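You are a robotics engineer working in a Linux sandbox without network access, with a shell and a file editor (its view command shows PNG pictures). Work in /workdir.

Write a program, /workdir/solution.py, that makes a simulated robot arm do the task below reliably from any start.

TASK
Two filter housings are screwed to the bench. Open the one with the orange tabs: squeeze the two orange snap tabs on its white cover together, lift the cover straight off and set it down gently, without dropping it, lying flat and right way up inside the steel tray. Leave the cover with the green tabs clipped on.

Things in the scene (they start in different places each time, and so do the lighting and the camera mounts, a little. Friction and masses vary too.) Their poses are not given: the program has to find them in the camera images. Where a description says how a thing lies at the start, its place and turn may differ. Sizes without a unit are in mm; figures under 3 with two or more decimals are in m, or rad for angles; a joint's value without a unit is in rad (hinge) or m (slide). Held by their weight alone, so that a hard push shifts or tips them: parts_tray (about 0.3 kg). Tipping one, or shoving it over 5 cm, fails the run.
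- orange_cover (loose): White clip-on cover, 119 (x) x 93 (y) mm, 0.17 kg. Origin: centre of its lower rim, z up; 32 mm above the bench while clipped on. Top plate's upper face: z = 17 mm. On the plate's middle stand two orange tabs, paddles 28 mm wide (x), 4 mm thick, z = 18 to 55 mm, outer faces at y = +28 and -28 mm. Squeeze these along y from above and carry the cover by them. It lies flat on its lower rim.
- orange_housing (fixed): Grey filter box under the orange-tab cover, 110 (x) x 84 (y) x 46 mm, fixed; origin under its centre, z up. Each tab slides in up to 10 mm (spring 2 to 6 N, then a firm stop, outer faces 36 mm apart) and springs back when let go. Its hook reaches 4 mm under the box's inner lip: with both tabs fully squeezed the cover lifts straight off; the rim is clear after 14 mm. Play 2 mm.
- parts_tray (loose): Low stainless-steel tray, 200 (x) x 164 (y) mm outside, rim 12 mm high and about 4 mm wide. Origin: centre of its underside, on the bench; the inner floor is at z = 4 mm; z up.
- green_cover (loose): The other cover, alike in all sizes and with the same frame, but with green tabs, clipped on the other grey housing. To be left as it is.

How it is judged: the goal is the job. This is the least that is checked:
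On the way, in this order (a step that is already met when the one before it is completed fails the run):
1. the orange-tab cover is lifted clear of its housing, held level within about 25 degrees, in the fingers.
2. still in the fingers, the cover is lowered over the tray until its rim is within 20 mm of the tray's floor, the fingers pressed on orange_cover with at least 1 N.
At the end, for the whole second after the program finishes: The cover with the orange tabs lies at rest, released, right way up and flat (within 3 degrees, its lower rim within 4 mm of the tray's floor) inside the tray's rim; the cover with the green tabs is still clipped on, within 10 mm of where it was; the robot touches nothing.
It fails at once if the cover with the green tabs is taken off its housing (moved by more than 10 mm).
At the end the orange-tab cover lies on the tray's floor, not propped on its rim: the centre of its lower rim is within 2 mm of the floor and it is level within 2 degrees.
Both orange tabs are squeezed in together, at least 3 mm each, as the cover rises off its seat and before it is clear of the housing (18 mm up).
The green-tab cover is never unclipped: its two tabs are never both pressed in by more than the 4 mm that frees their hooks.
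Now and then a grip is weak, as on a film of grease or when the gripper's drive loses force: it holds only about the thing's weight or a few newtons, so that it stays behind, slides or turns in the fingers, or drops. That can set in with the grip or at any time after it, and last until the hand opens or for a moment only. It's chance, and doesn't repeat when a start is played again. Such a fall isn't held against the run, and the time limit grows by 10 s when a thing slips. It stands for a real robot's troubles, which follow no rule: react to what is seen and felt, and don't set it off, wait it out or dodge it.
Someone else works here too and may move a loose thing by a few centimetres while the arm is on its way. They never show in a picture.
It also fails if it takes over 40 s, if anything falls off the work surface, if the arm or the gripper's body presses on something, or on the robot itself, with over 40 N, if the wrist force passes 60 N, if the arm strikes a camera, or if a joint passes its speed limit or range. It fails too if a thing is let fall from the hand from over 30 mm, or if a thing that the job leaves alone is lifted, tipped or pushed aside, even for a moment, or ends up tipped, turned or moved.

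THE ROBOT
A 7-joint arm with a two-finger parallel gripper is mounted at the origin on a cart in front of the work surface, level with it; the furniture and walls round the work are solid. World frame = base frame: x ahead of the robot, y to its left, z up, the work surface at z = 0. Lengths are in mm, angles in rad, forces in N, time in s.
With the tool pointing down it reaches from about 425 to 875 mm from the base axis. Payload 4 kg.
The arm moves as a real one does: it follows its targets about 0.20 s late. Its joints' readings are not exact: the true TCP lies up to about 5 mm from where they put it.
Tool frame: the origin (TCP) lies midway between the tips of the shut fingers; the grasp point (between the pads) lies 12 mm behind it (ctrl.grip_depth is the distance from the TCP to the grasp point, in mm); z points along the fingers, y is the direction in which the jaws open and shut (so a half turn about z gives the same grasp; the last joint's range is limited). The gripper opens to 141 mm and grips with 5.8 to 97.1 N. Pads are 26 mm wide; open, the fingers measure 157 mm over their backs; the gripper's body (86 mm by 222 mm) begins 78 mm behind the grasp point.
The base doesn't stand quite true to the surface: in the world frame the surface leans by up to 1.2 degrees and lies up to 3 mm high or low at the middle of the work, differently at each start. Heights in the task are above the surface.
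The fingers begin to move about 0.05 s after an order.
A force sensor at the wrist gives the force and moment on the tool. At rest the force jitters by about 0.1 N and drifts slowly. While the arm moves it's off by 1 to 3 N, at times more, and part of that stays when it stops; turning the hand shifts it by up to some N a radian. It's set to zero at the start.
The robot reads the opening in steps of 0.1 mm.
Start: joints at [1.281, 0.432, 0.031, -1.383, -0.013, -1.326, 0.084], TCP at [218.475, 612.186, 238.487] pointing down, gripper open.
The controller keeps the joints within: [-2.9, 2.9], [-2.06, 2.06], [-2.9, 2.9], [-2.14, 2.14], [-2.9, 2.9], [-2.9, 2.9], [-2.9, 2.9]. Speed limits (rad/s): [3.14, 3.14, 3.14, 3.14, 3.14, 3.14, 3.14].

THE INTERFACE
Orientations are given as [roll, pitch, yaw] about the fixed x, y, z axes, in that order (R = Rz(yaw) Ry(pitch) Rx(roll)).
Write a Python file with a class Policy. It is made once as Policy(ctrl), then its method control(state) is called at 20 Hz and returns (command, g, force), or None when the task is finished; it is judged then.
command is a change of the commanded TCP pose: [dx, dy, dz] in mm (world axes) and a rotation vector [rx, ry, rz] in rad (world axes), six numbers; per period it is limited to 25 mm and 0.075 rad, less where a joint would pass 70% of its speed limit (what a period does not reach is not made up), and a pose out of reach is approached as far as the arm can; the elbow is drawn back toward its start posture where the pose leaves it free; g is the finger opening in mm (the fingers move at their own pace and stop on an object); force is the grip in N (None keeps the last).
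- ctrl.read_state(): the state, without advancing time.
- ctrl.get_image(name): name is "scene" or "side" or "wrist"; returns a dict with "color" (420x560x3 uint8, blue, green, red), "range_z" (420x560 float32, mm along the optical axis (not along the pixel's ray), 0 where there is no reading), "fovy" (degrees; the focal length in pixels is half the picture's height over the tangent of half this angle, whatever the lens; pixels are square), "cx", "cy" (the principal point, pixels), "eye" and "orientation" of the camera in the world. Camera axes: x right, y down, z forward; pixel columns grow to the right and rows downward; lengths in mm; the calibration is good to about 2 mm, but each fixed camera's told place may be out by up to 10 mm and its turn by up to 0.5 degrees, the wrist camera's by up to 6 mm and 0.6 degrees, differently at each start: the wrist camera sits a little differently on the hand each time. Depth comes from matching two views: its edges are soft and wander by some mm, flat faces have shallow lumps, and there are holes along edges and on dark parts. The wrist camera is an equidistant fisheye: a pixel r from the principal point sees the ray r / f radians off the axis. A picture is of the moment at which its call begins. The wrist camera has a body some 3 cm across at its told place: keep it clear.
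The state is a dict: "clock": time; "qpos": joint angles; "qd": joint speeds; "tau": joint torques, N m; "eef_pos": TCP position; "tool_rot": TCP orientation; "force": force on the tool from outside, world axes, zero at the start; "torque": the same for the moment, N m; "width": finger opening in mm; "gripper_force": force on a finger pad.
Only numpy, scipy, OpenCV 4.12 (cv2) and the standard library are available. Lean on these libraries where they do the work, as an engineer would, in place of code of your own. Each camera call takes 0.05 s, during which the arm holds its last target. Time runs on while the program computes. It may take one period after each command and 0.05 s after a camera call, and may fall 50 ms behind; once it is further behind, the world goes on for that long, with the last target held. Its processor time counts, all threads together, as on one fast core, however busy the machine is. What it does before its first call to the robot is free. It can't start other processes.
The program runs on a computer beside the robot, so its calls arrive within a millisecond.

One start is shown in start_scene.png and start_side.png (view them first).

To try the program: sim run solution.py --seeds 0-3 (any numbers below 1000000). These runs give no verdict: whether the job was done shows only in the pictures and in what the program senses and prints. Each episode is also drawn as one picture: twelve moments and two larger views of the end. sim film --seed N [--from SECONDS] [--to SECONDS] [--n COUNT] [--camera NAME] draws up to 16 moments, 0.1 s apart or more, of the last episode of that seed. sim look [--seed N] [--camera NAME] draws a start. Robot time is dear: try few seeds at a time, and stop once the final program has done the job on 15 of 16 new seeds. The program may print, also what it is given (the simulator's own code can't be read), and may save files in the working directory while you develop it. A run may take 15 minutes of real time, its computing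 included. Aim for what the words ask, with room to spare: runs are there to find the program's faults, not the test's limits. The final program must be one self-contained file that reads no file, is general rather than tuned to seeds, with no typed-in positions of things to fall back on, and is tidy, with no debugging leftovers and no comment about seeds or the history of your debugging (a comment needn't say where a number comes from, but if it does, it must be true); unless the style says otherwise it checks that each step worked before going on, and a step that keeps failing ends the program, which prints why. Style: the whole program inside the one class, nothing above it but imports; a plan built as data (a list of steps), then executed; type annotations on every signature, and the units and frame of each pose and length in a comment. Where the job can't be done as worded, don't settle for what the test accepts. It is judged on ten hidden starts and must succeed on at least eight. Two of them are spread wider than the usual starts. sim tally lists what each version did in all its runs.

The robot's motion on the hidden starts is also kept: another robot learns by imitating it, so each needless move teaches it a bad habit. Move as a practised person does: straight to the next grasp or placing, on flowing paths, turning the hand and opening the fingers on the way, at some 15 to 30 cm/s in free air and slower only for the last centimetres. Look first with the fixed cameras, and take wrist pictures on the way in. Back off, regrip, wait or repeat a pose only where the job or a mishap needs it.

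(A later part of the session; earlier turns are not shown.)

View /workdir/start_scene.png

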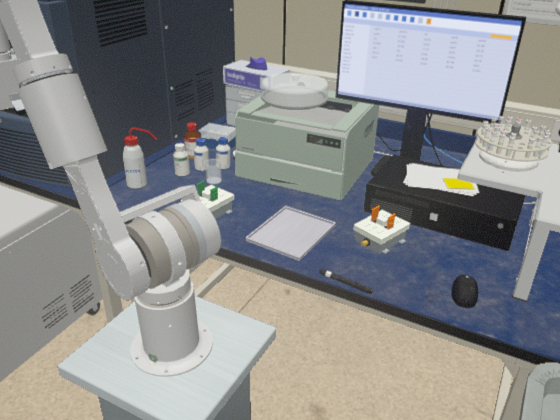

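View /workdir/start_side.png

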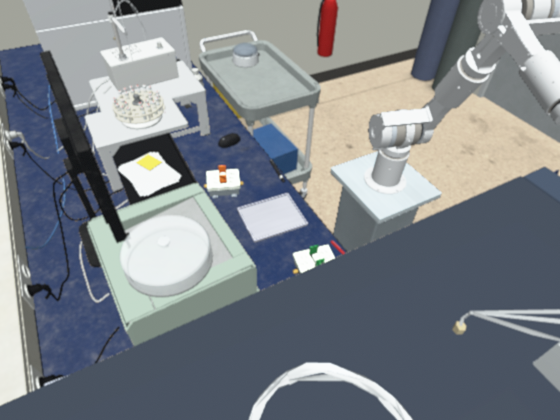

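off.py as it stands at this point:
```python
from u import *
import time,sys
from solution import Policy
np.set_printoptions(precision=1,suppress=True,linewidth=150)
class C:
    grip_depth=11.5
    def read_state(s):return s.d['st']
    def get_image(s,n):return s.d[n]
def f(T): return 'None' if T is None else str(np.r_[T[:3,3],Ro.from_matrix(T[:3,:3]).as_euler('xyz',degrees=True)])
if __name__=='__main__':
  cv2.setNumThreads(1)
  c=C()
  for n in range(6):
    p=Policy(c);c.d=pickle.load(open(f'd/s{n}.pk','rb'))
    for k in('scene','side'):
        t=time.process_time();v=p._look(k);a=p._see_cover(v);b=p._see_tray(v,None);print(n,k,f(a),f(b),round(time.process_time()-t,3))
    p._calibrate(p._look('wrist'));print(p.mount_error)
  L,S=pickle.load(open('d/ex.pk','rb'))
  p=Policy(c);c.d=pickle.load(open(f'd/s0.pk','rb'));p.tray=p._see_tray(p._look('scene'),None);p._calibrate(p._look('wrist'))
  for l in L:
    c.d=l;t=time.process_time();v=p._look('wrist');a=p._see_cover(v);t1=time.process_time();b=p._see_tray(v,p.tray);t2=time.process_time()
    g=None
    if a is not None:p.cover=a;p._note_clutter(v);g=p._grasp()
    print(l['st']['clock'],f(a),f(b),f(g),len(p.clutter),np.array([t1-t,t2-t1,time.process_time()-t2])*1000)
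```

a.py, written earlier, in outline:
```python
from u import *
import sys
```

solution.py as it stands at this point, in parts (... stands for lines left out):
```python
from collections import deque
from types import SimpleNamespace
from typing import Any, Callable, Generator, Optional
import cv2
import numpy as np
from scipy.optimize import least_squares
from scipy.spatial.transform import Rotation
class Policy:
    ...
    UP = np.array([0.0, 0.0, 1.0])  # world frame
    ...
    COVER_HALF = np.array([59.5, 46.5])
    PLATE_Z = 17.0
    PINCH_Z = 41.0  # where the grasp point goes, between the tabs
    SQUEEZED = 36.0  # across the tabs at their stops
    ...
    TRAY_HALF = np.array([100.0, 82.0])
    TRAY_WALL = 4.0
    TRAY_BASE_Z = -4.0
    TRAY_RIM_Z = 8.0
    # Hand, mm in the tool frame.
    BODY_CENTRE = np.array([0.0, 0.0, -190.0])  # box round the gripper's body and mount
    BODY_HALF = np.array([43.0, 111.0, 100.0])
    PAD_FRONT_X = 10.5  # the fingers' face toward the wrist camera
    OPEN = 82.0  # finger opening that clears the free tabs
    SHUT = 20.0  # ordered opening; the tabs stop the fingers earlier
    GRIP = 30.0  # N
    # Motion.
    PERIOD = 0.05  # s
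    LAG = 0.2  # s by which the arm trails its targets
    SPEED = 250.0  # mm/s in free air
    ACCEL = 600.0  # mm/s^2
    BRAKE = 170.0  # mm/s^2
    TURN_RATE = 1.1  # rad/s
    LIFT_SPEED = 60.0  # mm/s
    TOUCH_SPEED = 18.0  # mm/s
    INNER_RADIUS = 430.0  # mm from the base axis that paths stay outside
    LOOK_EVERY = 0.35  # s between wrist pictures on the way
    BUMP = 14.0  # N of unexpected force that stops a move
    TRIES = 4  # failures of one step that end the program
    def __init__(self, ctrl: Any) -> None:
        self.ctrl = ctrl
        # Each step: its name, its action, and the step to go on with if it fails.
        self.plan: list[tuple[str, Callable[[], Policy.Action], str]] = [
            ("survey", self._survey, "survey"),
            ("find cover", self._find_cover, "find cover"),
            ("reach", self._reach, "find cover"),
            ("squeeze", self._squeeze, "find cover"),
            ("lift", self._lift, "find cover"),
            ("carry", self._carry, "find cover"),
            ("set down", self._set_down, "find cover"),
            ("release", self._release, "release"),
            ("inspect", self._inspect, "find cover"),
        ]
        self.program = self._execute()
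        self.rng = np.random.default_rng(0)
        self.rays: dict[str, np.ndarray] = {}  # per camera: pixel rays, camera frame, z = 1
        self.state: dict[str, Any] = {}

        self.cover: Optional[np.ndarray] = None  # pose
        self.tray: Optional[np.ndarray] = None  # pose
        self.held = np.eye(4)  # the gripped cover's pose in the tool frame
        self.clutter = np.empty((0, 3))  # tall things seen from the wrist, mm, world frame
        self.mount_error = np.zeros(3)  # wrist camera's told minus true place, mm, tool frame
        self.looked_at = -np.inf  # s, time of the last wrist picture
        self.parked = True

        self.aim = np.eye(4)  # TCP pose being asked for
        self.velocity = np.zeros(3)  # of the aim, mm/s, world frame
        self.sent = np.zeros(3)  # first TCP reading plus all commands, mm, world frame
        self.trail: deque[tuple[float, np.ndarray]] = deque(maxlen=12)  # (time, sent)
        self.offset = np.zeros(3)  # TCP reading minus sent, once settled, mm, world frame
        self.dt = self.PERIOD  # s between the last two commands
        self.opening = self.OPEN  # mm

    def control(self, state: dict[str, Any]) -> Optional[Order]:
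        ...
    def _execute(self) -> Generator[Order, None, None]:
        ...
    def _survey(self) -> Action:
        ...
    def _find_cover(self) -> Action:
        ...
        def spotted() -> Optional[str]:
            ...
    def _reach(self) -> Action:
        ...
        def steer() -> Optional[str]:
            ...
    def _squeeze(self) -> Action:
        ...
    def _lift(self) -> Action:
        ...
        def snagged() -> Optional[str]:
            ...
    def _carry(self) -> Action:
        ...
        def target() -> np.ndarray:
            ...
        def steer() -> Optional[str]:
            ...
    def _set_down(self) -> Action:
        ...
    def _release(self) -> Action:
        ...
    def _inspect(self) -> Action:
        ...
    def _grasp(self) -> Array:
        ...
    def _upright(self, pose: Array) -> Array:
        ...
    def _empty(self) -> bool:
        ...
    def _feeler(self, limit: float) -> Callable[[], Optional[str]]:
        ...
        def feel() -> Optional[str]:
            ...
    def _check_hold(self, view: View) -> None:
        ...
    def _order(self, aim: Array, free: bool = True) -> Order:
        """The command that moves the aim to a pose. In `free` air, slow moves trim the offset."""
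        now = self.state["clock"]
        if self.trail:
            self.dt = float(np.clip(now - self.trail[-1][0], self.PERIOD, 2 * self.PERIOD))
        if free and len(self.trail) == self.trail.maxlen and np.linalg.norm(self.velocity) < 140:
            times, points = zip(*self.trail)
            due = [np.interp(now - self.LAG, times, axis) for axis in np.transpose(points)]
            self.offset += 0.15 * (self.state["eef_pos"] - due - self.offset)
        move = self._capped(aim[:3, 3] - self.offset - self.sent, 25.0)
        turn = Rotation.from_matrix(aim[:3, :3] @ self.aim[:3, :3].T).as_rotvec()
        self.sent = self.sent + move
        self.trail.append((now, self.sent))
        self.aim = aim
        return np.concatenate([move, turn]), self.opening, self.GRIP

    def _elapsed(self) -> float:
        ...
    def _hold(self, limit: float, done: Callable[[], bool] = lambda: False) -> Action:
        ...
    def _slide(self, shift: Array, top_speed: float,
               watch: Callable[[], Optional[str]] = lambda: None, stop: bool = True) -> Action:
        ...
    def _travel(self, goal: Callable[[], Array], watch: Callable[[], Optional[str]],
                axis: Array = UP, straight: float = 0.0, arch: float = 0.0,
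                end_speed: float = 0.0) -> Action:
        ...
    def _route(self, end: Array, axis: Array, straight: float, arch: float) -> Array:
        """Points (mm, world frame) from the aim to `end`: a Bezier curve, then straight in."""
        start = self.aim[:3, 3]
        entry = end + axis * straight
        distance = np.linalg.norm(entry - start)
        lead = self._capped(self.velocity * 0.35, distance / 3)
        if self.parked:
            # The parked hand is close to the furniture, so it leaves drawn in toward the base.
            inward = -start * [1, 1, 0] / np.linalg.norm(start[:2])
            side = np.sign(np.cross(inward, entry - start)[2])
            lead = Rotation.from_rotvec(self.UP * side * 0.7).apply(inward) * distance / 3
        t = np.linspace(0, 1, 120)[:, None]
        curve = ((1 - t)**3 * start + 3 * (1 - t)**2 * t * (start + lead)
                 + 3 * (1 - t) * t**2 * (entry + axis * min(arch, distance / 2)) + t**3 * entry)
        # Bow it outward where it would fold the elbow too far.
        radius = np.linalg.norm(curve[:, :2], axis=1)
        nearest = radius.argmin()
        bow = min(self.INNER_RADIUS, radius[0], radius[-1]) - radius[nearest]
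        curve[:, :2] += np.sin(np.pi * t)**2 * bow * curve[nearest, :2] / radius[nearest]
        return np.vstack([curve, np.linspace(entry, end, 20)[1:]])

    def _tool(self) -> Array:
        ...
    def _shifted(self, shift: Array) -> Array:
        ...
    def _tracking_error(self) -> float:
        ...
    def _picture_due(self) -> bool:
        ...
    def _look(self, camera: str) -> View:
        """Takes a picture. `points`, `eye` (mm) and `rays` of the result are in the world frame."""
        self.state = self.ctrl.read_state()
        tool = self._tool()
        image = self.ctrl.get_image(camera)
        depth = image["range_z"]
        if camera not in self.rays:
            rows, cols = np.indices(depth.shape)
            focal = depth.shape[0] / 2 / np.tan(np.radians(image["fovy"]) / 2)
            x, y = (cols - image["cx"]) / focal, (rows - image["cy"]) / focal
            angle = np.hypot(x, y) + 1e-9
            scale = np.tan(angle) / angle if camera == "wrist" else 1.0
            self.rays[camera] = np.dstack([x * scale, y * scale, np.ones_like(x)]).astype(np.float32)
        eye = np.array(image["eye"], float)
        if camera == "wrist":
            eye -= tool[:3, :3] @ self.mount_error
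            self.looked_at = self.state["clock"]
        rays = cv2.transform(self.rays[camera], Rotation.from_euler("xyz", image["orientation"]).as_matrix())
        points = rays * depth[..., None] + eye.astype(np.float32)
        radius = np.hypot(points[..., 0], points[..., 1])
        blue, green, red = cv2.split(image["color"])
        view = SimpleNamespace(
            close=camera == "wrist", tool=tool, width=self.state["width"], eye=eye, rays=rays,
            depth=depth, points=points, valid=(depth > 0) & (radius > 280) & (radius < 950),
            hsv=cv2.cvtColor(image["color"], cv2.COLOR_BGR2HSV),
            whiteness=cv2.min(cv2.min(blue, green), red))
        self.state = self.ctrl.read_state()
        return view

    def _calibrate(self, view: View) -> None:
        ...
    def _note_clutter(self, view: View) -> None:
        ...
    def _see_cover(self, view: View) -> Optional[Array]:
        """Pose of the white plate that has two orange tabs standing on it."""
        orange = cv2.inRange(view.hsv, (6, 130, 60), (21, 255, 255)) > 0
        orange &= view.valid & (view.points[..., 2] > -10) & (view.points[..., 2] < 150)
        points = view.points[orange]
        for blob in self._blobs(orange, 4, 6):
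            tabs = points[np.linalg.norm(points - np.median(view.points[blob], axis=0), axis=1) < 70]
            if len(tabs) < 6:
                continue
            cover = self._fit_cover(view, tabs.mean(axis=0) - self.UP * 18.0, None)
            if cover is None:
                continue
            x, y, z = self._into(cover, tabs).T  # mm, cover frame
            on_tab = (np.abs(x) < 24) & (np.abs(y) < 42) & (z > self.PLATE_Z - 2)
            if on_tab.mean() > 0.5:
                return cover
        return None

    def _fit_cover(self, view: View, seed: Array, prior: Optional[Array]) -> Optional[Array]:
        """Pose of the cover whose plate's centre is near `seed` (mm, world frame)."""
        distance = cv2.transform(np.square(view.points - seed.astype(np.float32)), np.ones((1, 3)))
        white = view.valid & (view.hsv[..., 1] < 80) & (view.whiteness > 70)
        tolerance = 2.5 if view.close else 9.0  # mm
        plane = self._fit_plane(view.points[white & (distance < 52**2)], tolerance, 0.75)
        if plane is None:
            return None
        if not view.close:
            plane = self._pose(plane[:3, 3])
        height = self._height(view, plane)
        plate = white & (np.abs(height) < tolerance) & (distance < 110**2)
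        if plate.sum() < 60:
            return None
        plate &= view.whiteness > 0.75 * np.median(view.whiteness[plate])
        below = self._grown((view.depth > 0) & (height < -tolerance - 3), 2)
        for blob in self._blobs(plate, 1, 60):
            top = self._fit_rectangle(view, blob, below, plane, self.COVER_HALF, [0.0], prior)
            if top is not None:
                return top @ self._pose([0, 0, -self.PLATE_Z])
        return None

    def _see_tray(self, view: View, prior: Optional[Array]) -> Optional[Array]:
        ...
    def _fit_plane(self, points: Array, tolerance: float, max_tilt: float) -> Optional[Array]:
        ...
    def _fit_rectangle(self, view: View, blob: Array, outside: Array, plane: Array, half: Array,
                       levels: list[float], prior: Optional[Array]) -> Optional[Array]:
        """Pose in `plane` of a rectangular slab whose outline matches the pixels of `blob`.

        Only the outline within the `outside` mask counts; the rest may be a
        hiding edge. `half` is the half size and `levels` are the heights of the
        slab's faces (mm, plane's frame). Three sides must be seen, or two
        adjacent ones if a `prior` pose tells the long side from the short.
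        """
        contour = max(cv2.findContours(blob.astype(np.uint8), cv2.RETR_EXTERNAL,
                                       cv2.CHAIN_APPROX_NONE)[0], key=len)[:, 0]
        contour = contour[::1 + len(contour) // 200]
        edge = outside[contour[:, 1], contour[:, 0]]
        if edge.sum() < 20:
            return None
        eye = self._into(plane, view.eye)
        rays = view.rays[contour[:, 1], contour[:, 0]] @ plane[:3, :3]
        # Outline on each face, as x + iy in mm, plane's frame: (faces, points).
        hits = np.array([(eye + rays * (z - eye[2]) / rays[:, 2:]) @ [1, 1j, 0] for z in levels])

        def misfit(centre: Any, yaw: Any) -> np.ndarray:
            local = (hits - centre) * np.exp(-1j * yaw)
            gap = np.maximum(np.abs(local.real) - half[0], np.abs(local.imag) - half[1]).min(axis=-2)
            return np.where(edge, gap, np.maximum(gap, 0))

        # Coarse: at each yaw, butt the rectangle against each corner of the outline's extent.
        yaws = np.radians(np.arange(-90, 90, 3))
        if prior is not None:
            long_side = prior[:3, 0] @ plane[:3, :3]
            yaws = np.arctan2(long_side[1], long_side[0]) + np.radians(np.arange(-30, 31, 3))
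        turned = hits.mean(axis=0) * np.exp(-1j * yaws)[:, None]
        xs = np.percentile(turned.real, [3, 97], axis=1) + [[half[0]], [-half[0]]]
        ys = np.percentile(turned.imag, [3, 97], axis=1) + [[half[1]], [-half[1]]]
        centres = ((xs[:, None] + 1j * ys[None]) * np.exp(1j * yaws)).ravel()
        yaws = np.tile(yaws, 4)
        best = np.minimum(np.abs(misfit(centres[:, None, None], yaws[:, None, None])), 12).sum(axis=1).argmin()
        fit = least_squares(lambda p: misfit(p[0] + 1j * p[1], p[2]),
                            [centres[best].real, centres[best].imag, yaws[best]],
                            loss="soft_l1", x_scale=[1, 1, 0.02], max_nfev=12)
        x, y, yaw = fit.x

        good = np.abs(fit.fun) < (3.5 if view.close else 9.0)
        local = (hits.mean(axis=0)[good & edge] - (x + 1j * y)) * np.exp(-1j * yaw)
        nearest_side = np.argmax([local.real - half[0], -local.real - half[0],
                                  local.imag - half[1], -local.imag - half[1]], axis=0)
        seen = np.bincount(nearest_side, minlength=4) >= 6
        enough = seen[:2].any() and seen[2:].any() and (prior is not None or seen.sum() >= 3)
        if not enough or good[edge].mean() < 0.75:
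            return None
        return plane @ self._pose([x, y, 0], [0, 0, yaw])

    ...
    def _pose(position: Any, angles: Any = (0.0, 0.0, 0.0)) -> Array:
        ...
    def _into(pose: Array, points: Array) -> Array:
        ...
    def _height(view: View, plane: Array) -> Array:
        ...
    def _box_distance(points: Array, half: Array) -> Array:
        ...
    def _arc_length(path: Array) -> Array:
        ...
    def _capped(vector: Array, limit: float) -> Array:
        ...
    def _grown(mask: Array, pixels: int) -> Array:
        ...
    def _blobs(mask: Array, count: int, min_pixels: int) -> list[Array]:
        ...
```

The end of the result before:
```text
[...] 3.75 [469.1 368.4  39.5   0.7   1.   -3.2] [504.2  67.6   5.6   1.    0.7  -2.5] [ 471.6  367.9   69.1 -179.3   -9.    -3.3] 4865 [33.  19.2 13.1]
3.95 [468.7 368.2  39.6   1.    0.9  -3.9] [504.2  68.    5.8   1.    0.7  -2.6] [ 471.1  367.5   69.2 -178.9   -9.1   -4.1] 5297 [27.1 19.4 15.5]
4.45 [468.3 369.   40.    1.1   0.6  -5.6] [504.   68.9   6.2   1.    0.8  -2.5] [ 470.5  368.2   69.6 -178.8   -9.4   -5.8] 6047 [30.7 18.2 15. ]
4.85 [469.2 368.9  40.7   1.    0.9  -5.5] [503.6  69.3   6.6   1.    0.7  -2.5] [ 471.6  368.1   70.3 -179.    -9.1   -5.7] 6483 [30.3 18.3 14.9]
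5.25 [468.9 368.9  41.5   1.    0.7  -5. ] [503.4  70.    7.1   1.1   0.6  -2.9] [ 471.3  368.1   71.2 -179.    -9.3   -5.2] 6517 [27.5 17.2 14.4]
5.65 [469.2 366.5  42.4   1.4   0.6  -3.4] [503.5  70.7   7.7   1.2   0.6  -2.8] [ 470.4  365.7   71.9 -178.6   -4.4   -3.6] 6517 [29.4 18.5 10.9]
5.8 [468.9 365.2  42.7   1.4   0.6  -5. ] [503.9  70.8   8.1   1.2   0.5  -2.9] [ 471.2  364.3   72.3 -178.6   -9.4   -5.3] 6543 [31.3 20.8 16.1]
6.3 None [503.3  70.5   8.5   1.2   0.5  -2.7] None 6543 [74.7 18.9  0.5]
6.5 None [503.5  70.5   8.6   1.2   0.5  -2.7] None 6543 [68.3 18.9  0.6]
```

```bash
cd /workdir; cat > b.py <<'E'
from off import *
c=C();rows=[]
for n in range(1,6):
  row=[]
  for k in('scene','side'):
    p=Policy(c);c.d=pickle.load(open(f'd/s{n}.pk','rb'));v=p._look(k)
    img=c.d[k]['color'].copy();o=p._fit_rectangle;B=[]
    def h(view,blob,out,*a):
        B.append((blob,out));return o(view,blob,out,*a)
    p._fit_rectangle=h;T=p._see_cover(v);print(n,k,f(T))
    if not B: row.append(np.zeros((300,840,3),'u1'));continue
    b,out=B[0];r,q=np.argwhere(b).mean(0).astype(int);i2=img.copy();i2[out]=i2[out]//2+np.uint8([100,0,0]);i2[b]=(0,255,0)
    row.append(cv2.resize(np.hstack([i[r-25:r+25,q-35:q+35] for i in(img,i2)]),None,fx=6,fy=6,interpolation=0))
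  rows.append(np.hstack(row))
cv2.imwrite('pics/m.png',np.vstack(rows))
E
python3 b.py
cat > c.py <<'E'
from off import *
L,S=pickle.load(open('d/ex.pk','rb'));D=pickle.load(open('d/s0.pk','rb'))
def good(im): return (cv2.morphologyEx(im['range_z'],cv2.MORPH_GRADIENT,np.ones((3,3),'u1'))<40)&(im['range_z']>0)
P=cloud(D['scene'])[good(D['scene'])];P=P[(P[:,0]>335)&(P[:,2]>110)&(P[:,2]<800)]
W=[]
for l in [D]+L[:4]:
    w=cloud(l['wrist'],True)[good(l['wrist'])];T=Policy._pose(l['st']['eef_pos'],l['st']['tool_rot']);q=Policy._into(T,w)
    W.append(w[~((abs(q[:,0])<60)&(abs(q[:,1])<125)&(q[:,2]<15))&(w[:,2]>110)][::7])
P=np.vstack([P]+W)
for z0 in range(150,700,75):
    q=P[(P[:,2]>z0)&(P[:,2]<z0+75)&(P[:,0]>280)&(P[:,0]<460)&(P[:,1]>560)&(P[:,1]<800)]
    if len(q):print(z0,[(y,round(np.percentile(q[(q[:,1]>y)&(q[:,1]<y+20),0],5))) for y in range(560,760,20) if ((q[:,1]>y)&(q[:,1]<y+20)).sum()>5])
for goal,yaw in(([470,370,62],-.1),([560,400,62],.8),([560,400,62],-.8),([430,420,62],.8),([570,190,62],.8),([470,-380,62],.8),([560,-200,62],-.8)):
    c=C();p=Policy(c);p.state=dict(D['st']);p.aim=p._tool();p.sent=p.aim[:3,3].copy();G=p._pose(goal,[np.pi,0,yaw]);o=[]
    for cmd in p._travel(lambda:G,lambda:None,straight=32,arch=95):
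        p.state['clock']+=.05;p.state['eef_pos']=p.aim[:3,3]
        q=p._into(p.aim,P);o.append([p.state['clock'],*p.aim[:3,3],p._box_distance(q-p.BODY_CENTRE,p.BODY_HALF).min(),np.linalg.norm(q-[71,0,-196],axis=1).min(),np.linalg.norm(p.velocity),np.linalg.norm(cmd[0][3:])*20,np.hypot(*p.aim[:2,3])])
    o=np.array(o);print(goal,yaw);print(o[np.r_[0,2,4:len(o):7,-1]])
E
python3 c.py
```

View /workdir/pics/m.png

```text
1 scene [562.3 248.6  38.4   0.    0.  -29.9]
1 side None
2 scene [ 469.4 -274.9   28.4    0.     0.    15.8]
2 side [ 479.2 -270.2   38.2    0.     0.    19.7]
3 scene [ 459.9 -157.6   32.8    0.     0.    67.4]
3 side None
4 scene [559.7 188.2  29.1   0.    0.  -45.5]
4 side [570.8 185.4  30.6   0.    0.  -43. ]
5 scene [ 532.  -377.9   24.5    0.     0.   -13.3]
5 side [ 545.9 -378.2   19.8    0.     0.   -12. ]
150 [(580, 356), (600, 346), (620, 341), (640, 334), (660, 329), (680, 324), (700, 320), (720, 316), (740, 314)]
225 [(580, 355), (600, 349), (620, 345), (640, 341), (660, 329), (680, 299), (700, 295), (720, 297), (740, 315)]
300 [(580, 353), (600, 352), (620, 352), (640, 352), (660, 353), (680, 285), (700, 281)]
375 [(580, 353), (600, 353), (680, 290)]
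450 [(560, 378), (580, 384)]
525 [(560, 370), (580, 366)]
[470, 370, 62] -0.1
[[  0.1 214.3 613.4 238.1  17.9  71.5  30.    0.1 649.8]
 [  0.2 216.7 606.3 238.   15.8  71.6  90.    0.2 643.8]
 [  0.2 219.8 593.2 237.7  14.1  74.7 150.    0.4 632.6]
 [  0.6 226.7 512.2 232.9  91.7 101.1 250.    0.6 560.1]
 [  1.  231.7 425.4 223.5 159.7 145.1 250.    0.6 484.4]
 [  1.3 259.  345.4 206.1 171.4 215.3 249.8   0.6 431.7]
 [  1.7 334.3 320.8 177.9 146.7 241.7 249.9   0.6 463.3]
 [  2.  406.9 341.1 150.   97.  213.9 206.3   0.5 531. ]
 [  2.3 455.4 362.8 121.2  32.8 180.1 148.2   0.4 582.2]
 [  2.7 470.  370.   86.5   2.1 154.   90.8   0.  598.2]
 [  3.  470.  370.   65.9   2.  141.3  35.3   0.  598.2]
 [  3.3 470.  370.   62.    2.  138.9  10.    0.  598.2]]
[560, 400, 62] 0.8
[[  0.1 214.3 613.4 238.1  17.8  71.5  30.    0.  649.8]
 [  0.2 216.8 606.3 238.   15.8  71.9  90.    0.1 643.9]
 [  0.2 220.6 593.4 237.8  12.5  74.9 150.    0.1 633.1]
 [  0.6 235.5 513.4 233.8  70.1 102.3 250.    0.2 564.9]
 [  1.  250.3 427.5 226.2 145.3 132.7 250.    0.2 495.4]
 [  1.3 281.4 347.4 213.2 200.7 190.2 249.9   0.2 447.1]
 [  1.7 352.9 308.7 191.2 194.6 218.8 249.9   0.2 468.8]
 [  2.  434.3 328.1 167.7 151.  195.8 250.    0.2 544.2]
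 [  2.3 501.7 363.  144.   77.5 162.2 202.9   0.1 619.2]
 [  2.7 546.7 391.3 118.1  19.7 133.7 144.8   0.1 672.3]
 [  3.  560.  400.   84.7 -10.  129.5  87.5   0.  688.2]
 [  3.4 560.  400.   65.3 -14.7 119.1  32.2   0.  688.2]
 [  3.6 560.  400.   62.  -15.2 117.   10.    0.  688.2]]
[560, 400, 62] -0.8
[[  0.1 214.3 613.4 238.1  17.9  71.4  30.    0.1 649.8]
 [  0.2 216.8 606.3 238.   15.7  71.3  90.    0.3 643.9]
 [  0.2 220.6 593.4 237.8  14.1  74.1 150.    0.5 633.1]
 [  0.6 235.5 513.4 233.8  91.2  91.1 250.    0.8 564.9]
 [  1.  250.3 427.5 226.2 134.3 141.1 250.    0.8 495.4]
 [  1.3 281.4 347.4 213.2 138.2 224.5 249.9   0.8 447.1]
 [  1.7 352.9 308.7 191.2 159.6 272.3 249.9   0.8 468.8]
 [  2.  434.3 328.1 167.7  95.1 247.9 250.    0.8 544.2]
 [  2.3 501.7 363.  144.   46.9 192.4 202.9   0.7 619.2]
 [  2.7 546.7 391.3 118.1  42.4 159.3 144.8   0.5 672.3]
 [  3.  560.  400.   84.7  26.  138.8  87.5   0.  688.2]
 [  3.4 560.  400.   65.3  22.9 132.   32.2   0.  688.2]
 [  3.6 560.  400.   62.   22.9 130.7  10.    0.  688.2]]
[430, 420, 62] 0.8
[[  0.1 214.3 613.4 238.1  17.8  71.5  30.    0.  649.8]
 [  0.2 216.5 606.2 238.   16.1  72.1  90.    0.1 643.7]
 [  0.2 218.9 593.  237.6  14.3  75.7 150.    0.1 632.1]
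 [  0.6 219.7 511.7 232.2  79.8 115.  250.    0.2 556.9]
 [  1.  218.8 424.9 221.9 164.  152.  250.    0.2 477.9]
 [  1.3 250.  350.3 199.4 214.7 194.8 249.2   0.2 430.4]
 [  1.7 328.3 359.1 168.1 157.1 176.7 245.6   0.2 486.6]
 [  2.  388.7 392.5 140.7  95.6 136.8 187.3   0.2 552.4]
 [  2.3 425.2 416.8 110.1  66.2 112.  129.2   0.1 595.4]
 [  2.7 430.  420.   77.6  55.5  91.6  72.3   0.  601.1]
 [  3.  430.  420.   63.2  49.7  79.8  18.6   0.  601.1]
 [  3.2 430.  420.   62.   49.3  78.8  10.    0.  601.1]]
[570, 190, 62] 0.8
[[  0.1 214.3 613.4 238.1  17.8  71.5  30.    0.  649.8]
 [  0.2 216.9 606.4 238.1  15.7  71.9  90.    0.1 644. ]
 [  0.2 221.3 593.6 237.9  11.8  74.6 150.    0.1 633.5]
 [  0.6 242.3 514.9 234.7  65.7  96.9 250.    0.2 569.1]
 [  1.  262.2 430.  228.2 137.5 125.6 250.    0.2 503.6]
 [  1.3 289.  347.4 218.4 196.9 189.5 250.    0.2 451.9]
 [  1.7 333.3 273.7 204.1 233.7 253.4 250.    0.2 431.2]
 [  2.  400.1 221.7 184.4 188.3 292.8 250.    0.2 457.4]
 [  2.3 477.6 197.3 159.6 112.7 219.3 226.5   0.2 516.7]
 [  2.7 538.9 190.9 132.3  47.8 152.7 168.2   0.1 571.7]
 [  3.  569.6 190.   98.1   9.1 107.1 110.3   0.  600.5]
 [  3.4 570.  190.   70.8   8.7  88.4  54.1   0.  600.8]
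 [  3.7 570.  190.   62.    8.7  83.1  10.    0.  600.8]
 [  3.8 570.  190.   62.    8.7  83.1  10.    0.  600.8]]
[470, -380, 62] 0.8
[[   0.1  214.4  613.4  238.1   17.8   71.5   30.     0.   649.8]
 [   0.2  217.   606.4  238.1   15.6   71.9   90.     0.   644.1]
 [   0.2  221.9  593.8  238.    11.1   74.4  150.     0.1  633.9]
 [   0.6  252.4  518.2  236.8   56.4   90.5  250.     0.1  576.4]
 [   1.   286.3  437.6  234.2  119.3  112.   250.     0.1  522.9]
 [   1.3  320.3  357.1  230.5  177.2  173.1  250.     0.1  479.7]
 [   1.7  353.3  276.2  225.6  231.8  243.2  250.     0.1  448.4]
 [   2.   384.2  194.6  219.7  216.2  323.8  250.     0.1  430.6]
 [   2.3  411.8  111.9  212.5  191.7  313.9  250.     0.1  426.8]
 [   2.7  435.3   28.   203.9  165.2  292.5  250.     0.1  436.2]
 [   3.   453.5  -56.9  193.5  155.3  267.7  250.     0.1  457.1]
 [   3.4  465.9 -142.6  180.9  174.9  255.7  250.     0.1  487.3]
 [   3.7  472.3 -228.3  164.8  134.2  263.2  250.     0.1  524.6]
 [   4.1  473.  -306.4  144.5   78.6  232.9  206.5    0.1  563.6]
 [   4.4  471.  -361.6  119.8   43.1  183.7  148.4    0.1  593.8]
 [   4.8  470.  -380.    86.6   44.9  155.2   91.     0.   604.4]
 [   5.1  470.  -380.    65.9   45.   146.    35.5    0.   604.4]
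 [   5.4  470.  -380.    62.    45.   144.5   10.     0.   604.4]]
[560, -200, 62] -0.8
[[   0.1  214.3  613.4  238.1   17.8   71.5   30.     0.1  649.8]
 [   0.2  217.   606.4  238.1   15.4   71.5   90.     0.2  644.1]
 [   0.2  221.9  593.8  238.    11.9   73.8  150.     0.3  633.9]
 [   0.6  251.6  518.   236.4   71.1   82.7  250.     0.6  575.9]
 [   1.   284.2  436.8  233.   116.6  119.   250.     0.6  521.1]
 [   1.3  317.2  355.9  228.   132.5  189.2  250.     0.6  476.7]
 [   1.7  350.6  275.3  221.5  186.9  276.8  250.     0.6  445.8]
 [   2.   384.4  195.   213.5  238.4  307.4  250.     0.6  431.1]
 [   2.3  418.7  115.1  203.6  241.7  279.5  250.     0.6  434.2]
 [   2.7  453.3   35.7  191.3  190.4  247.6  250.     0.6  454.7]
 [   3.   488.3  -42.9  175.6  140.1  217.5  250.     0.6  490.1]
 [   3.4  522.1 -117.7  154.8   85.1  207.   223.1    0.5  535.2]
 [   3.7  547.7 -173.4  129.6   68.   217.3  164.9    0.4  574.4]
 [   4.1  560.  -199.9   96.    76.1  183.1  107.     0.   594.6]
 [   4.4  560.  -200.    69.8   76.1  172.8   50.9    0.   594.6]
 [   4.8  560.  -200.    62.    76.1  170.2   10.     0.   594.6]
 [   4.8  560.  -200.    62.    76.1  170.2   10.     0.   594.6]]
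```

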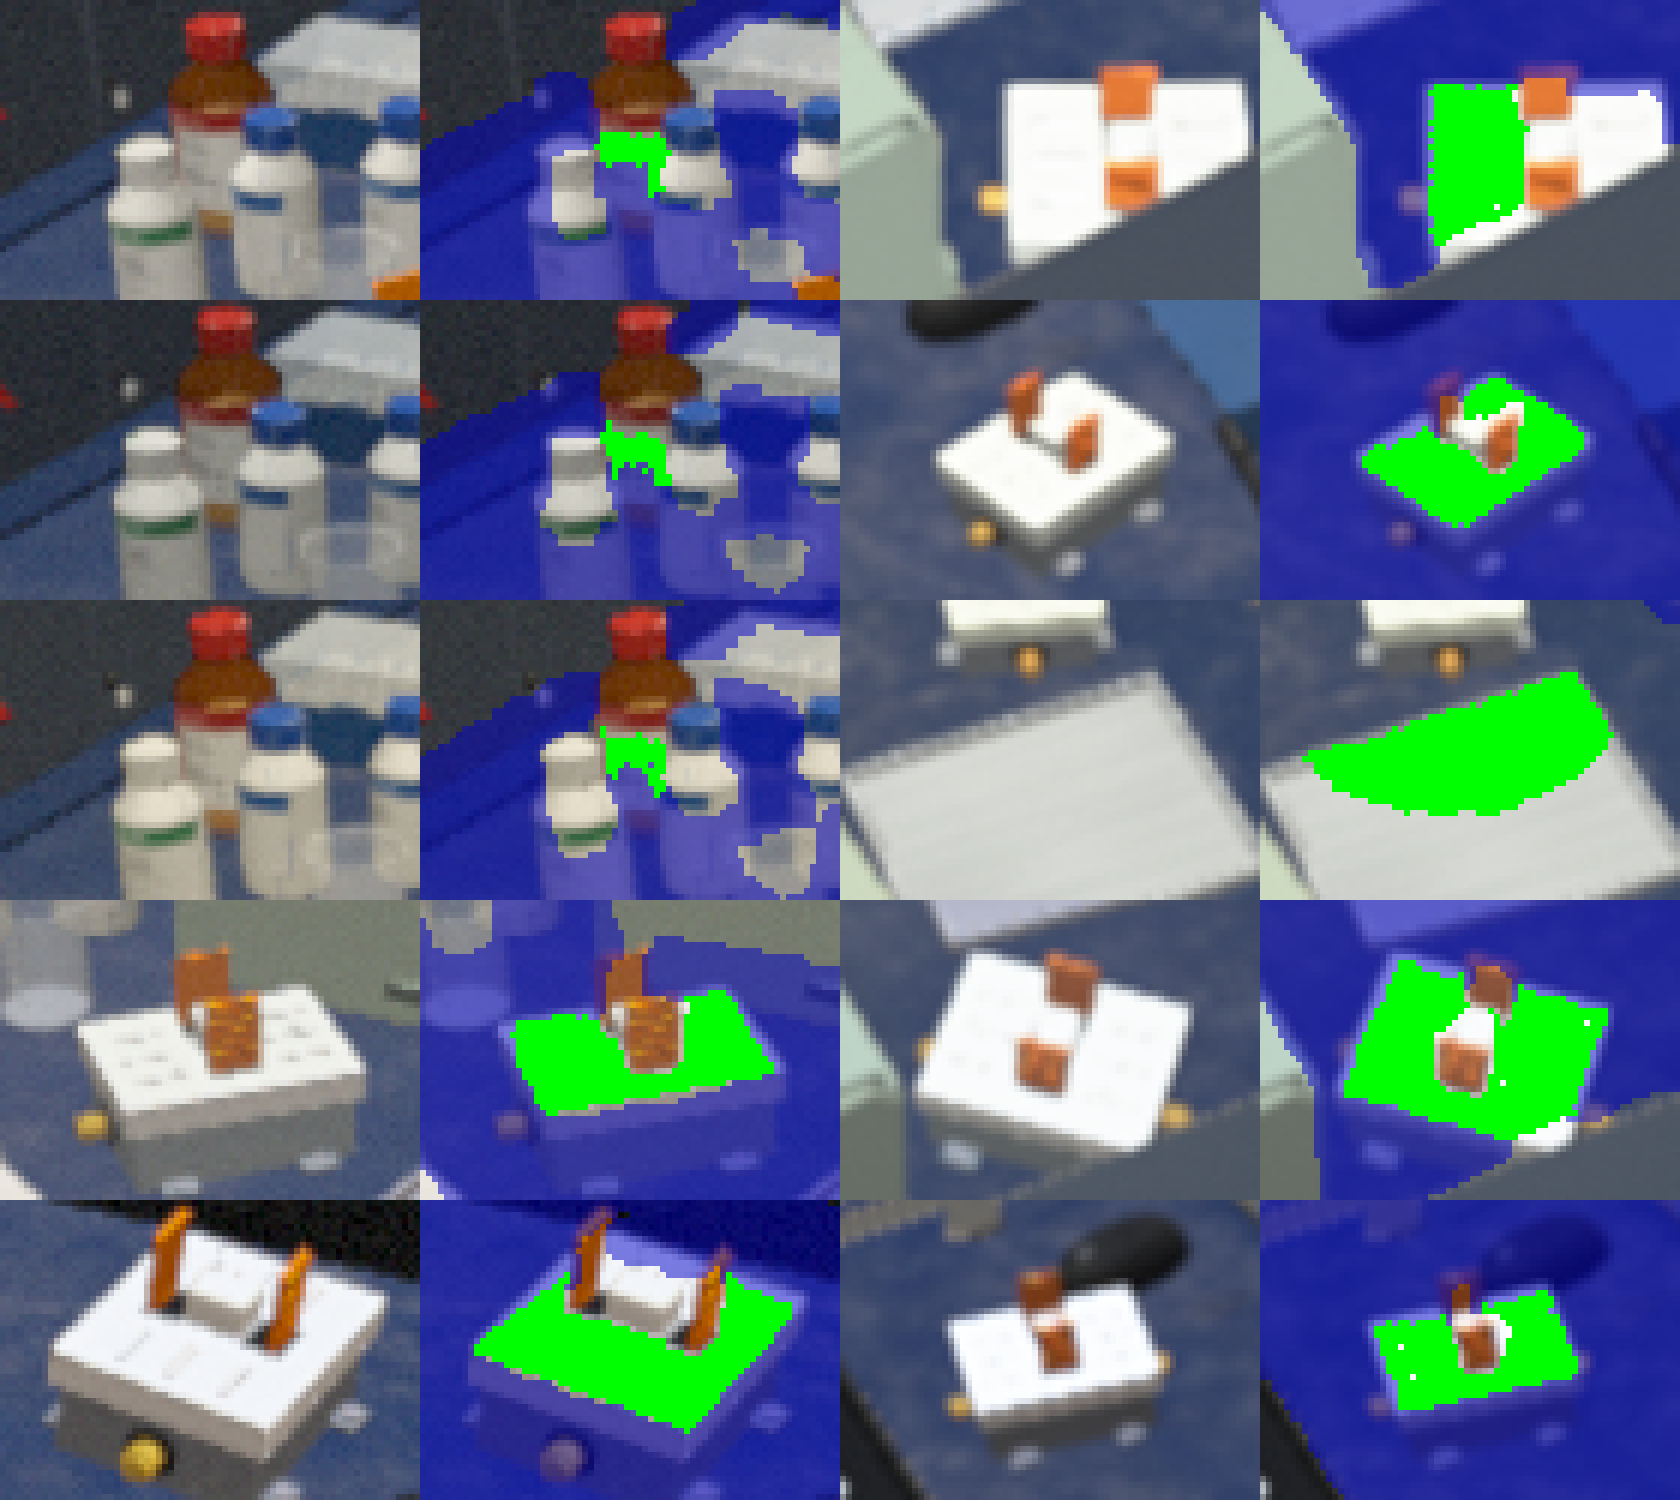

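```bash
cd /workdir; python3 - <<'E'
s=open('solution.py').read()
def R(a,b):
    global s
    assert s.count(a)==1,a
    s=s.replace(a,b)
R("bow = min(self.INNER_RADIUS, radius[0], radius[-1]) - radius[nearest]","bow = max(min(self.INNER_RADIUS, radius[0], radius[-1]) - radius[nearest], 0.0)")
R("side * 0.7).apply(inward) * distance / 3","side * 0.5).apply(inward) * 80.0")
R("PAD_FRONT_X = 10.5","PAD_FRONT_X = 12.0")
R('''        plate &= view.whiteness > 0.75 * np.median(view.whiteness[plate])
        below = self._grown((view.depth > 0) & (height < -tolerance - 3), 2)
        for blob in self._blobs(plate, 1, 60):
            top = self._fit_rectangle(view, blob, below, plane, self.COVER_HALF, [0.0], prior)
            if top is not None:
                return top @ self._pose([0, 0, -self.PLATE_Z])
        return None
''','''        bright = view.whiteness > 0.8 * np.median(view.whiteness[plate])
        if view.close:
            beside = self._grown((view.depth > 0) & (height < -tolerance - 3), 2)
        else:
            # From afar the depth is smeared round the tabs, so colour gives the outline.
            plate = white & (np.abs(height) < 3 * tolerance) & (distance < 130**2)
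            beside = self._grown(~bright & (height < tolerance), 1) & ~self._grown(view.orange, 2)
        pieces = self._blobs(plate & bright, 2, 60)  # the tabs may cut the plate in two
        if not pieces:
            return None
        top = self._fit_rectangle(view, np.any(pieces, axis=0), beside, plane, self.COVER_HALF, [0.0], prior)
        return None if top is None else top @ self._pose([0, 0, -self.PLATE_Z])
''')
R('''        contour = max(cv2.findContours(blob.astype(np.uint8), cv2.RETR_EXTERNAL,
                                       cv2.CHAIN_APPROX_NONE)[0], key=len)[:, 0]
''','''        contour = np.vstack(cv2.findContours(blob.astype(np.uint8), cv2.RETR_EXTERNAL,
                                             cv2.CHAIN_APPROX_NONE)[0])[:, 0]
''')
R('''        orange = cv2.inRange(view.hsv, (6, 130, 60), (21, 255, 255)) > 0
        orange &= view.valid & (view''','''        orange = view.orange & view.valid & (view''')
R('''            hsv=cv2.cvtColor(image["color"], cv2.COLOR_BGR2HSV),
''','''            saturation=hsv[..., 1], orange=cv2.inRange(hsv, (6, 130, 60), (21, 255, 255)) > 0,
''')
R('''        view = SimpleNamespace(''','''        hsv = cv2.cvtColor(image["color"], cv2.COLOR_BGR2HSV)
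        view = SimpleNamespace(''')
R("view.hsv[..., 1] < 80","view.saturation < 80")
R('''        if self.trail:
            self.dt = float(np.clip(now - self.trail[-1][0], self.PERIOD, 2 * self.PERIOD))
''','')
R('''        self.dt = self.PERIOD  # s between the last two commands
''','')
open('solution.py','w').write(s)
E
cat > wrap.txt <<'E'

Base=Policy
import pickle,time,os
class Policy(Base):
    def __init__(s,c):
        super().__init__(c);s.L=[];s.I=[];s.E=[];s.step=''
        def w(n,a):
            def g():
                s.step=n;s.E.append((round(s.state['clock'],2),n));return (yield from a())
            return g
        s.plan=[(n,w(n,a),f) for n,a,f in s.plan]
        class C:
            grip_depth=c.grip_depth
            def read_state(_):return c.read_state()
            def get_image(_,n):
                i=c.get_image(n);s.I.append({'st':s.state,n:i,'step':s.step,'cam':n});return i
        s.ctrl=C()
    def _see_cover(s,v):
        r=super()._see_cover(v);s.I[-1]['cover']=r;return r
    def _see_tray(s,v,p):
        r=super()._see_tray(v,p);s.I[-1]['tray']=r;return r
    def _fit_cover(s,v,a,p):
        r=super()._fit_cover(v,a,p)
        if p is not None:s.I[-1]['held']=None if r is None else np.linalg.inv(v.tool)@r
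        return r
    def control(s,st):
        r=super().control(st)
        s.L.append(dict(st,step=s.step,aim=s.aim,off=s.offset.copy(),cmd=r))
        if r is None or st['clock']>38:
            k='%d'%abs(s.I[0]['scene']['eye'][0]*100)
            pickle.dump((s.L,s.I,s.mount_error),open(f'/workdir/d/r{k}.pk','wb'))
            print('log',k,'mount',s.mount_error.round(1).tolist(),s.E)
        return r
E
cat > show.py <<'E'
from off import *
L,I,m=pickle.load(open(f'd/r{sys.argv[1]}.pk','rb'))
a,b=(float(sys.argv[2]),float(sys.argv[3])) if len(sys.argv)>2 else (0,0)
for i in I:print(round(i['st']['clock'],2),i['step'],i['cam'],'tcp',i['st']['eef_pos'],*[k+f(i[k]) for k in('cover','tray','held') if k in i])
for l in L:
    if a<=l['clock']<b:print('%.2f'%l['clock'],l['step'],l['eef_pos'],'aim',f(l['aim']),'off',l['off'],'F',l['force'],'w %.1f g %.1f'%(l['width'],l['gripper_force']))
E
OMP_NUM_THREADS=1 python3 off.py | cut -c1-130; python3 c.py | head -28; cat solution.py wrap.txt > dbg.py; sim run dbg.py --seeds 0-0
```

```text
0 scene None [505.8  60.7  13.    1.    0.4  -3.6] 0.121
0 side None [504.4  70.7   3.6   0.9   0.3  -3.3] 0.051
[-2.8  2.5  0. ]
1 scene [565.1 249.7  38.4   0.    0.  -29.7] [533.3  23.1   3.7   1.3  -0.5  -2.2] 0.071
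1 side None [548.3  20.9  -4.2   1.2  -0.2  -1.8] 0.074
[-4.  2.  0.]
2 scene [ 473.6 -275.7   28.4    0.     0.    18.6] [464.2  48.9  -1.6  -0.   -1.4   2.6] 0.061
2 side [ 479.5 -271.3   38.1    0.     0.    18.9] [456.9  41.1   7.8  -0.2  -1.2   3.2] 0.054
[0.4 1.  0. ]
3 scene [ 476.7 -156.9   32.8    0.     0.    68.4] [544.1  14.6   4.3   0.2   0.8  -6.5] 0.061
3 side None [537.2   9.9   3.5  -0.2   0.8  -4.9] 0.05
[-2.2 -2.7  0. ]
4 scene [566.  192.3  29.1   0.    0.  -43.8] [469.2   6.6   4.6  -0.4   0.8  -5.1] 0.054
4 side [571.8 183.4  30.8   0.    0.  -42.3] [471.1  -7.    5.   -0.2   1.   -5.2] 0.051
[1.8 1.  0. ]
5 scene [ 542.6 -379.3   24.5    0.     0.   -12.7] [505.1  91.8   1.8   0.8   0.    2.6] 0.071
5 side [ 547.6 -381.3   19.4    0.     0.   -12.3] [504.4  82.8   1.7   1.1  -0.3   3.3] 0.05
[4.5 2.7 0. ]
0.3 None None None 0 [26.2  5.5  0. ]
0.7 None None None 0 [67.5 11.4  0. ]
1.1 [468.1 370.5  38.1   0.6   0.8  -5.1] [503.5  68.9   5.5   0.7   0.9  -3.1] [ 469.4  370.    67.6 -179.4   -4.2   -5.2] 574 [3
1.5 [469.  370.3  38.6   0.6   0.9  -5.7] [504.2  68.8   5.5   0.9   0.7  -2.8] [ 471.4  369.8   68.3 -179.4   -9.1   -5.8] 1590 [
2.0 [471.7 371.1  39.1   1.    0.7  -5.1] [504.5  69.1   6.1   0.8   0.9  -2.6] [ 474.   370.3   68.8 -179.    -9.3   -5.3] 2991 [
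2.4 [471.3 369.9  39.3   0.8   0.8  -3.7] [505.1  68.8   5.7   0.9   0.8  -2.7] [ 473.7  369.3   68.9 -179.2   -9.2   -3.9] 3797 [
2.55 [471.  369.7  39.3   0.8   0.7  -5.2] [505.4  68.5   5.6   0.9   0.8  -2.6] [ 473.3  369.1   68.9 -179.1   -9.3   -5.4] 4230 
3.05 [471.3 368.9  39.3   0.9   0.7  -5.1] [505.5  68.3   5.6   0.9   0.8  -2.7] [ 473.6  368.3   68.9 -179.1   -9.3   -5.2] 4538 
3.25 [471.3 369.6  39.4   0.9   0.8  -5.8] [505.6  68.2   5.6   1.    0.8  -2.8] [ 473.7  368.9   69.  -179.1   -9.2   -5.9] 4669 
3.75 [470.7 369.3  39.5   0.7   0.9  -2.9] [505.5  68.3   5.6   1.    0.8  -2.5] [ 473.2  368.8   69.1 -179.3   -9.1   -3. ] 4800 
3.95 [470.  369.   39.6   1.    0.9  -3.9] [505.5  68.7   5.8   1.    0.7  -2.6] [ 472.4  368.3   69.2 -178.9   -9.1   -4.1] 5208 
4.45 None [505.3  69.5   6.1   1.    0.7  -2.5] None 5208 [42.8 21.5  0.6]
4.85 [470.7 369.4  40.7   0.9   1.   -4.7] [505.   69.8   6.6   1.1   0.7  -2.5] [ 473.1  368.8   70.3 -179.1   -9.    -4.8] 5921 
5.25 [470.1 369.1  41.5   1.    0.8  -5. ] [504.9  70.3   7.    1.1   0.6  -2.9] [ 472.4  368.4   71.2 -179.    -9.2   -5.2] 5947 
5.65 [471.2 366.4  42.4   1.3   0.8  -3.2] [505.   70.9   7.7   1.2   0.5  -2.8] [ 472.5  365.6   71.9 -178.7   -4.2   -3.3] 5947 
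5.8 [470.6 364.7  42.7   1.6   0.5  -5. ] [505.4  70.9   8.1   1.2   0.6  -2.9] [ 472.8  363.7   72.4 -178.4   -9.5   -5.3] 5979 [
6.3 None [504.8  70.5   8.5   1.2   0.5  -2.7] None 5979 [69.1 18.9  0.5]
6.5 None [505.   70.5   8.5   1.2   0.5  -2.7] None 5979 [66.7 18.6  0.6]
150 [(580, 356), (600, 346), (620, 341), (640, 334), (660, 329), (680, 324), (700, 320), (720, 316), (740, 314)]
225 [(580, 355), (600, 349), (620, 345), (640, 341), (660, 329), (680, 299), (700, 295), (720, 297), (740, 315)]
300 [(580, 353), (600, 352), (620, 352), (640, 352), (660, 353), (680, 285), (700, 281)]
375 [(580, 353), (600, 353), (680, 290)]
450 [(560, 378), (580, 384)]
525 [(560, 370), (580, 366)]
[470, 370, 62] -0.1
[[  0.1 214.1 613.3 238.1  18.2  71.6  30.    0.1 649.6]
 [  0.2 216.1 606.1 237.9  16.5  71.6  90.    0.3 643.5]
 [  0.2 221.4 593.8 237.1  13.2  73.  150.    0.5 633.7]
 [  0.6 271.4 530.7 225.9  55.6  55.1 250.    0.9 596.1]
 [  1.  334.3 473.3 206.4  38.   78.  250.    0.9 579.4]
 [  1.3 398.  422.4 178.4  40.4 140.  233.8   0.8 580.4]
 [  1.7 446.7 386.4 143.3  43.8 179.6 175.5   0.6 590.6]
 [  2.  469.3 370.5 102.9   9.  164.2 117.7   0.1 597.9]
 [  2.3 470.  370.   73.2   2.  145.9  61.    0.  598.2]
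 [  2.7 470.  370.   62.4   2.  139.2  10.    0.  598.2]
 [  2.7 470.  370.   62.    2.  138.9  10.    0.  598.2]]
[560, 400, 62] 0.8
[[  0.1 214.1 613.3 238.1  18.1  71.7  30.    0.  649.6]
 [  0.2 216.4 606.2 237.9  16.2  72.   89.9   0.1 643.7]
 [  0.2 223.  594.5 237.1  10.1  72.7 149.9   0.1 635. ]
 [  0.6 283.2 541.1 227.1  27.6  57.6 250.    0.2 610.7]
 [  1.  356.7 496.5 211.   37.7  40.1 250.    0.2 611.4]
 [  1.3 432.  457.7 189.2  29.4  66.7 250.    0.2 629.4]
 [  1.7 501.  425.5 160.3  50.2  98.9 209.2   0.2 657.3]
 [  2.  547.2 405.3 125.7  20.  118.7 151.    0.1 681. ]
 [  2.3 560.  400.   88.   -7.6 129.1  93.6   0.  688.2]
seed 0: ran (12.55 s)
  peaks (forces smoothed over 0.04 s; joint_speed as a share of its limit): {'wrist_N': 16.57, 'joint_speed': 0.24}
  printed:
    3.6 s, reach: the hand did not get to the tabs
    5.0 s, reach: the wrist camera has not seen the cover
    Done: the orange-tab cover lies in the tray.
    log 59392 mount [-2.8, 2.7, 0.0] [(0.0, 'survey'), (0.15, 'find cover'), (1.2, 'reach'), (3.65, 'find cover'), (4.7, 'reach'), (4.95, 'find cover'), (5.65, 'reach'), (6.7, 'squeeze'), (7.15, 'lift'), (7.75, 'carry'), (9.85, 'set down'), (10.1, 'release'), (11.15, 'inspect')]
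seed 0 drawn, picture: /workdir/pics/film_8_0.png
1 run
```

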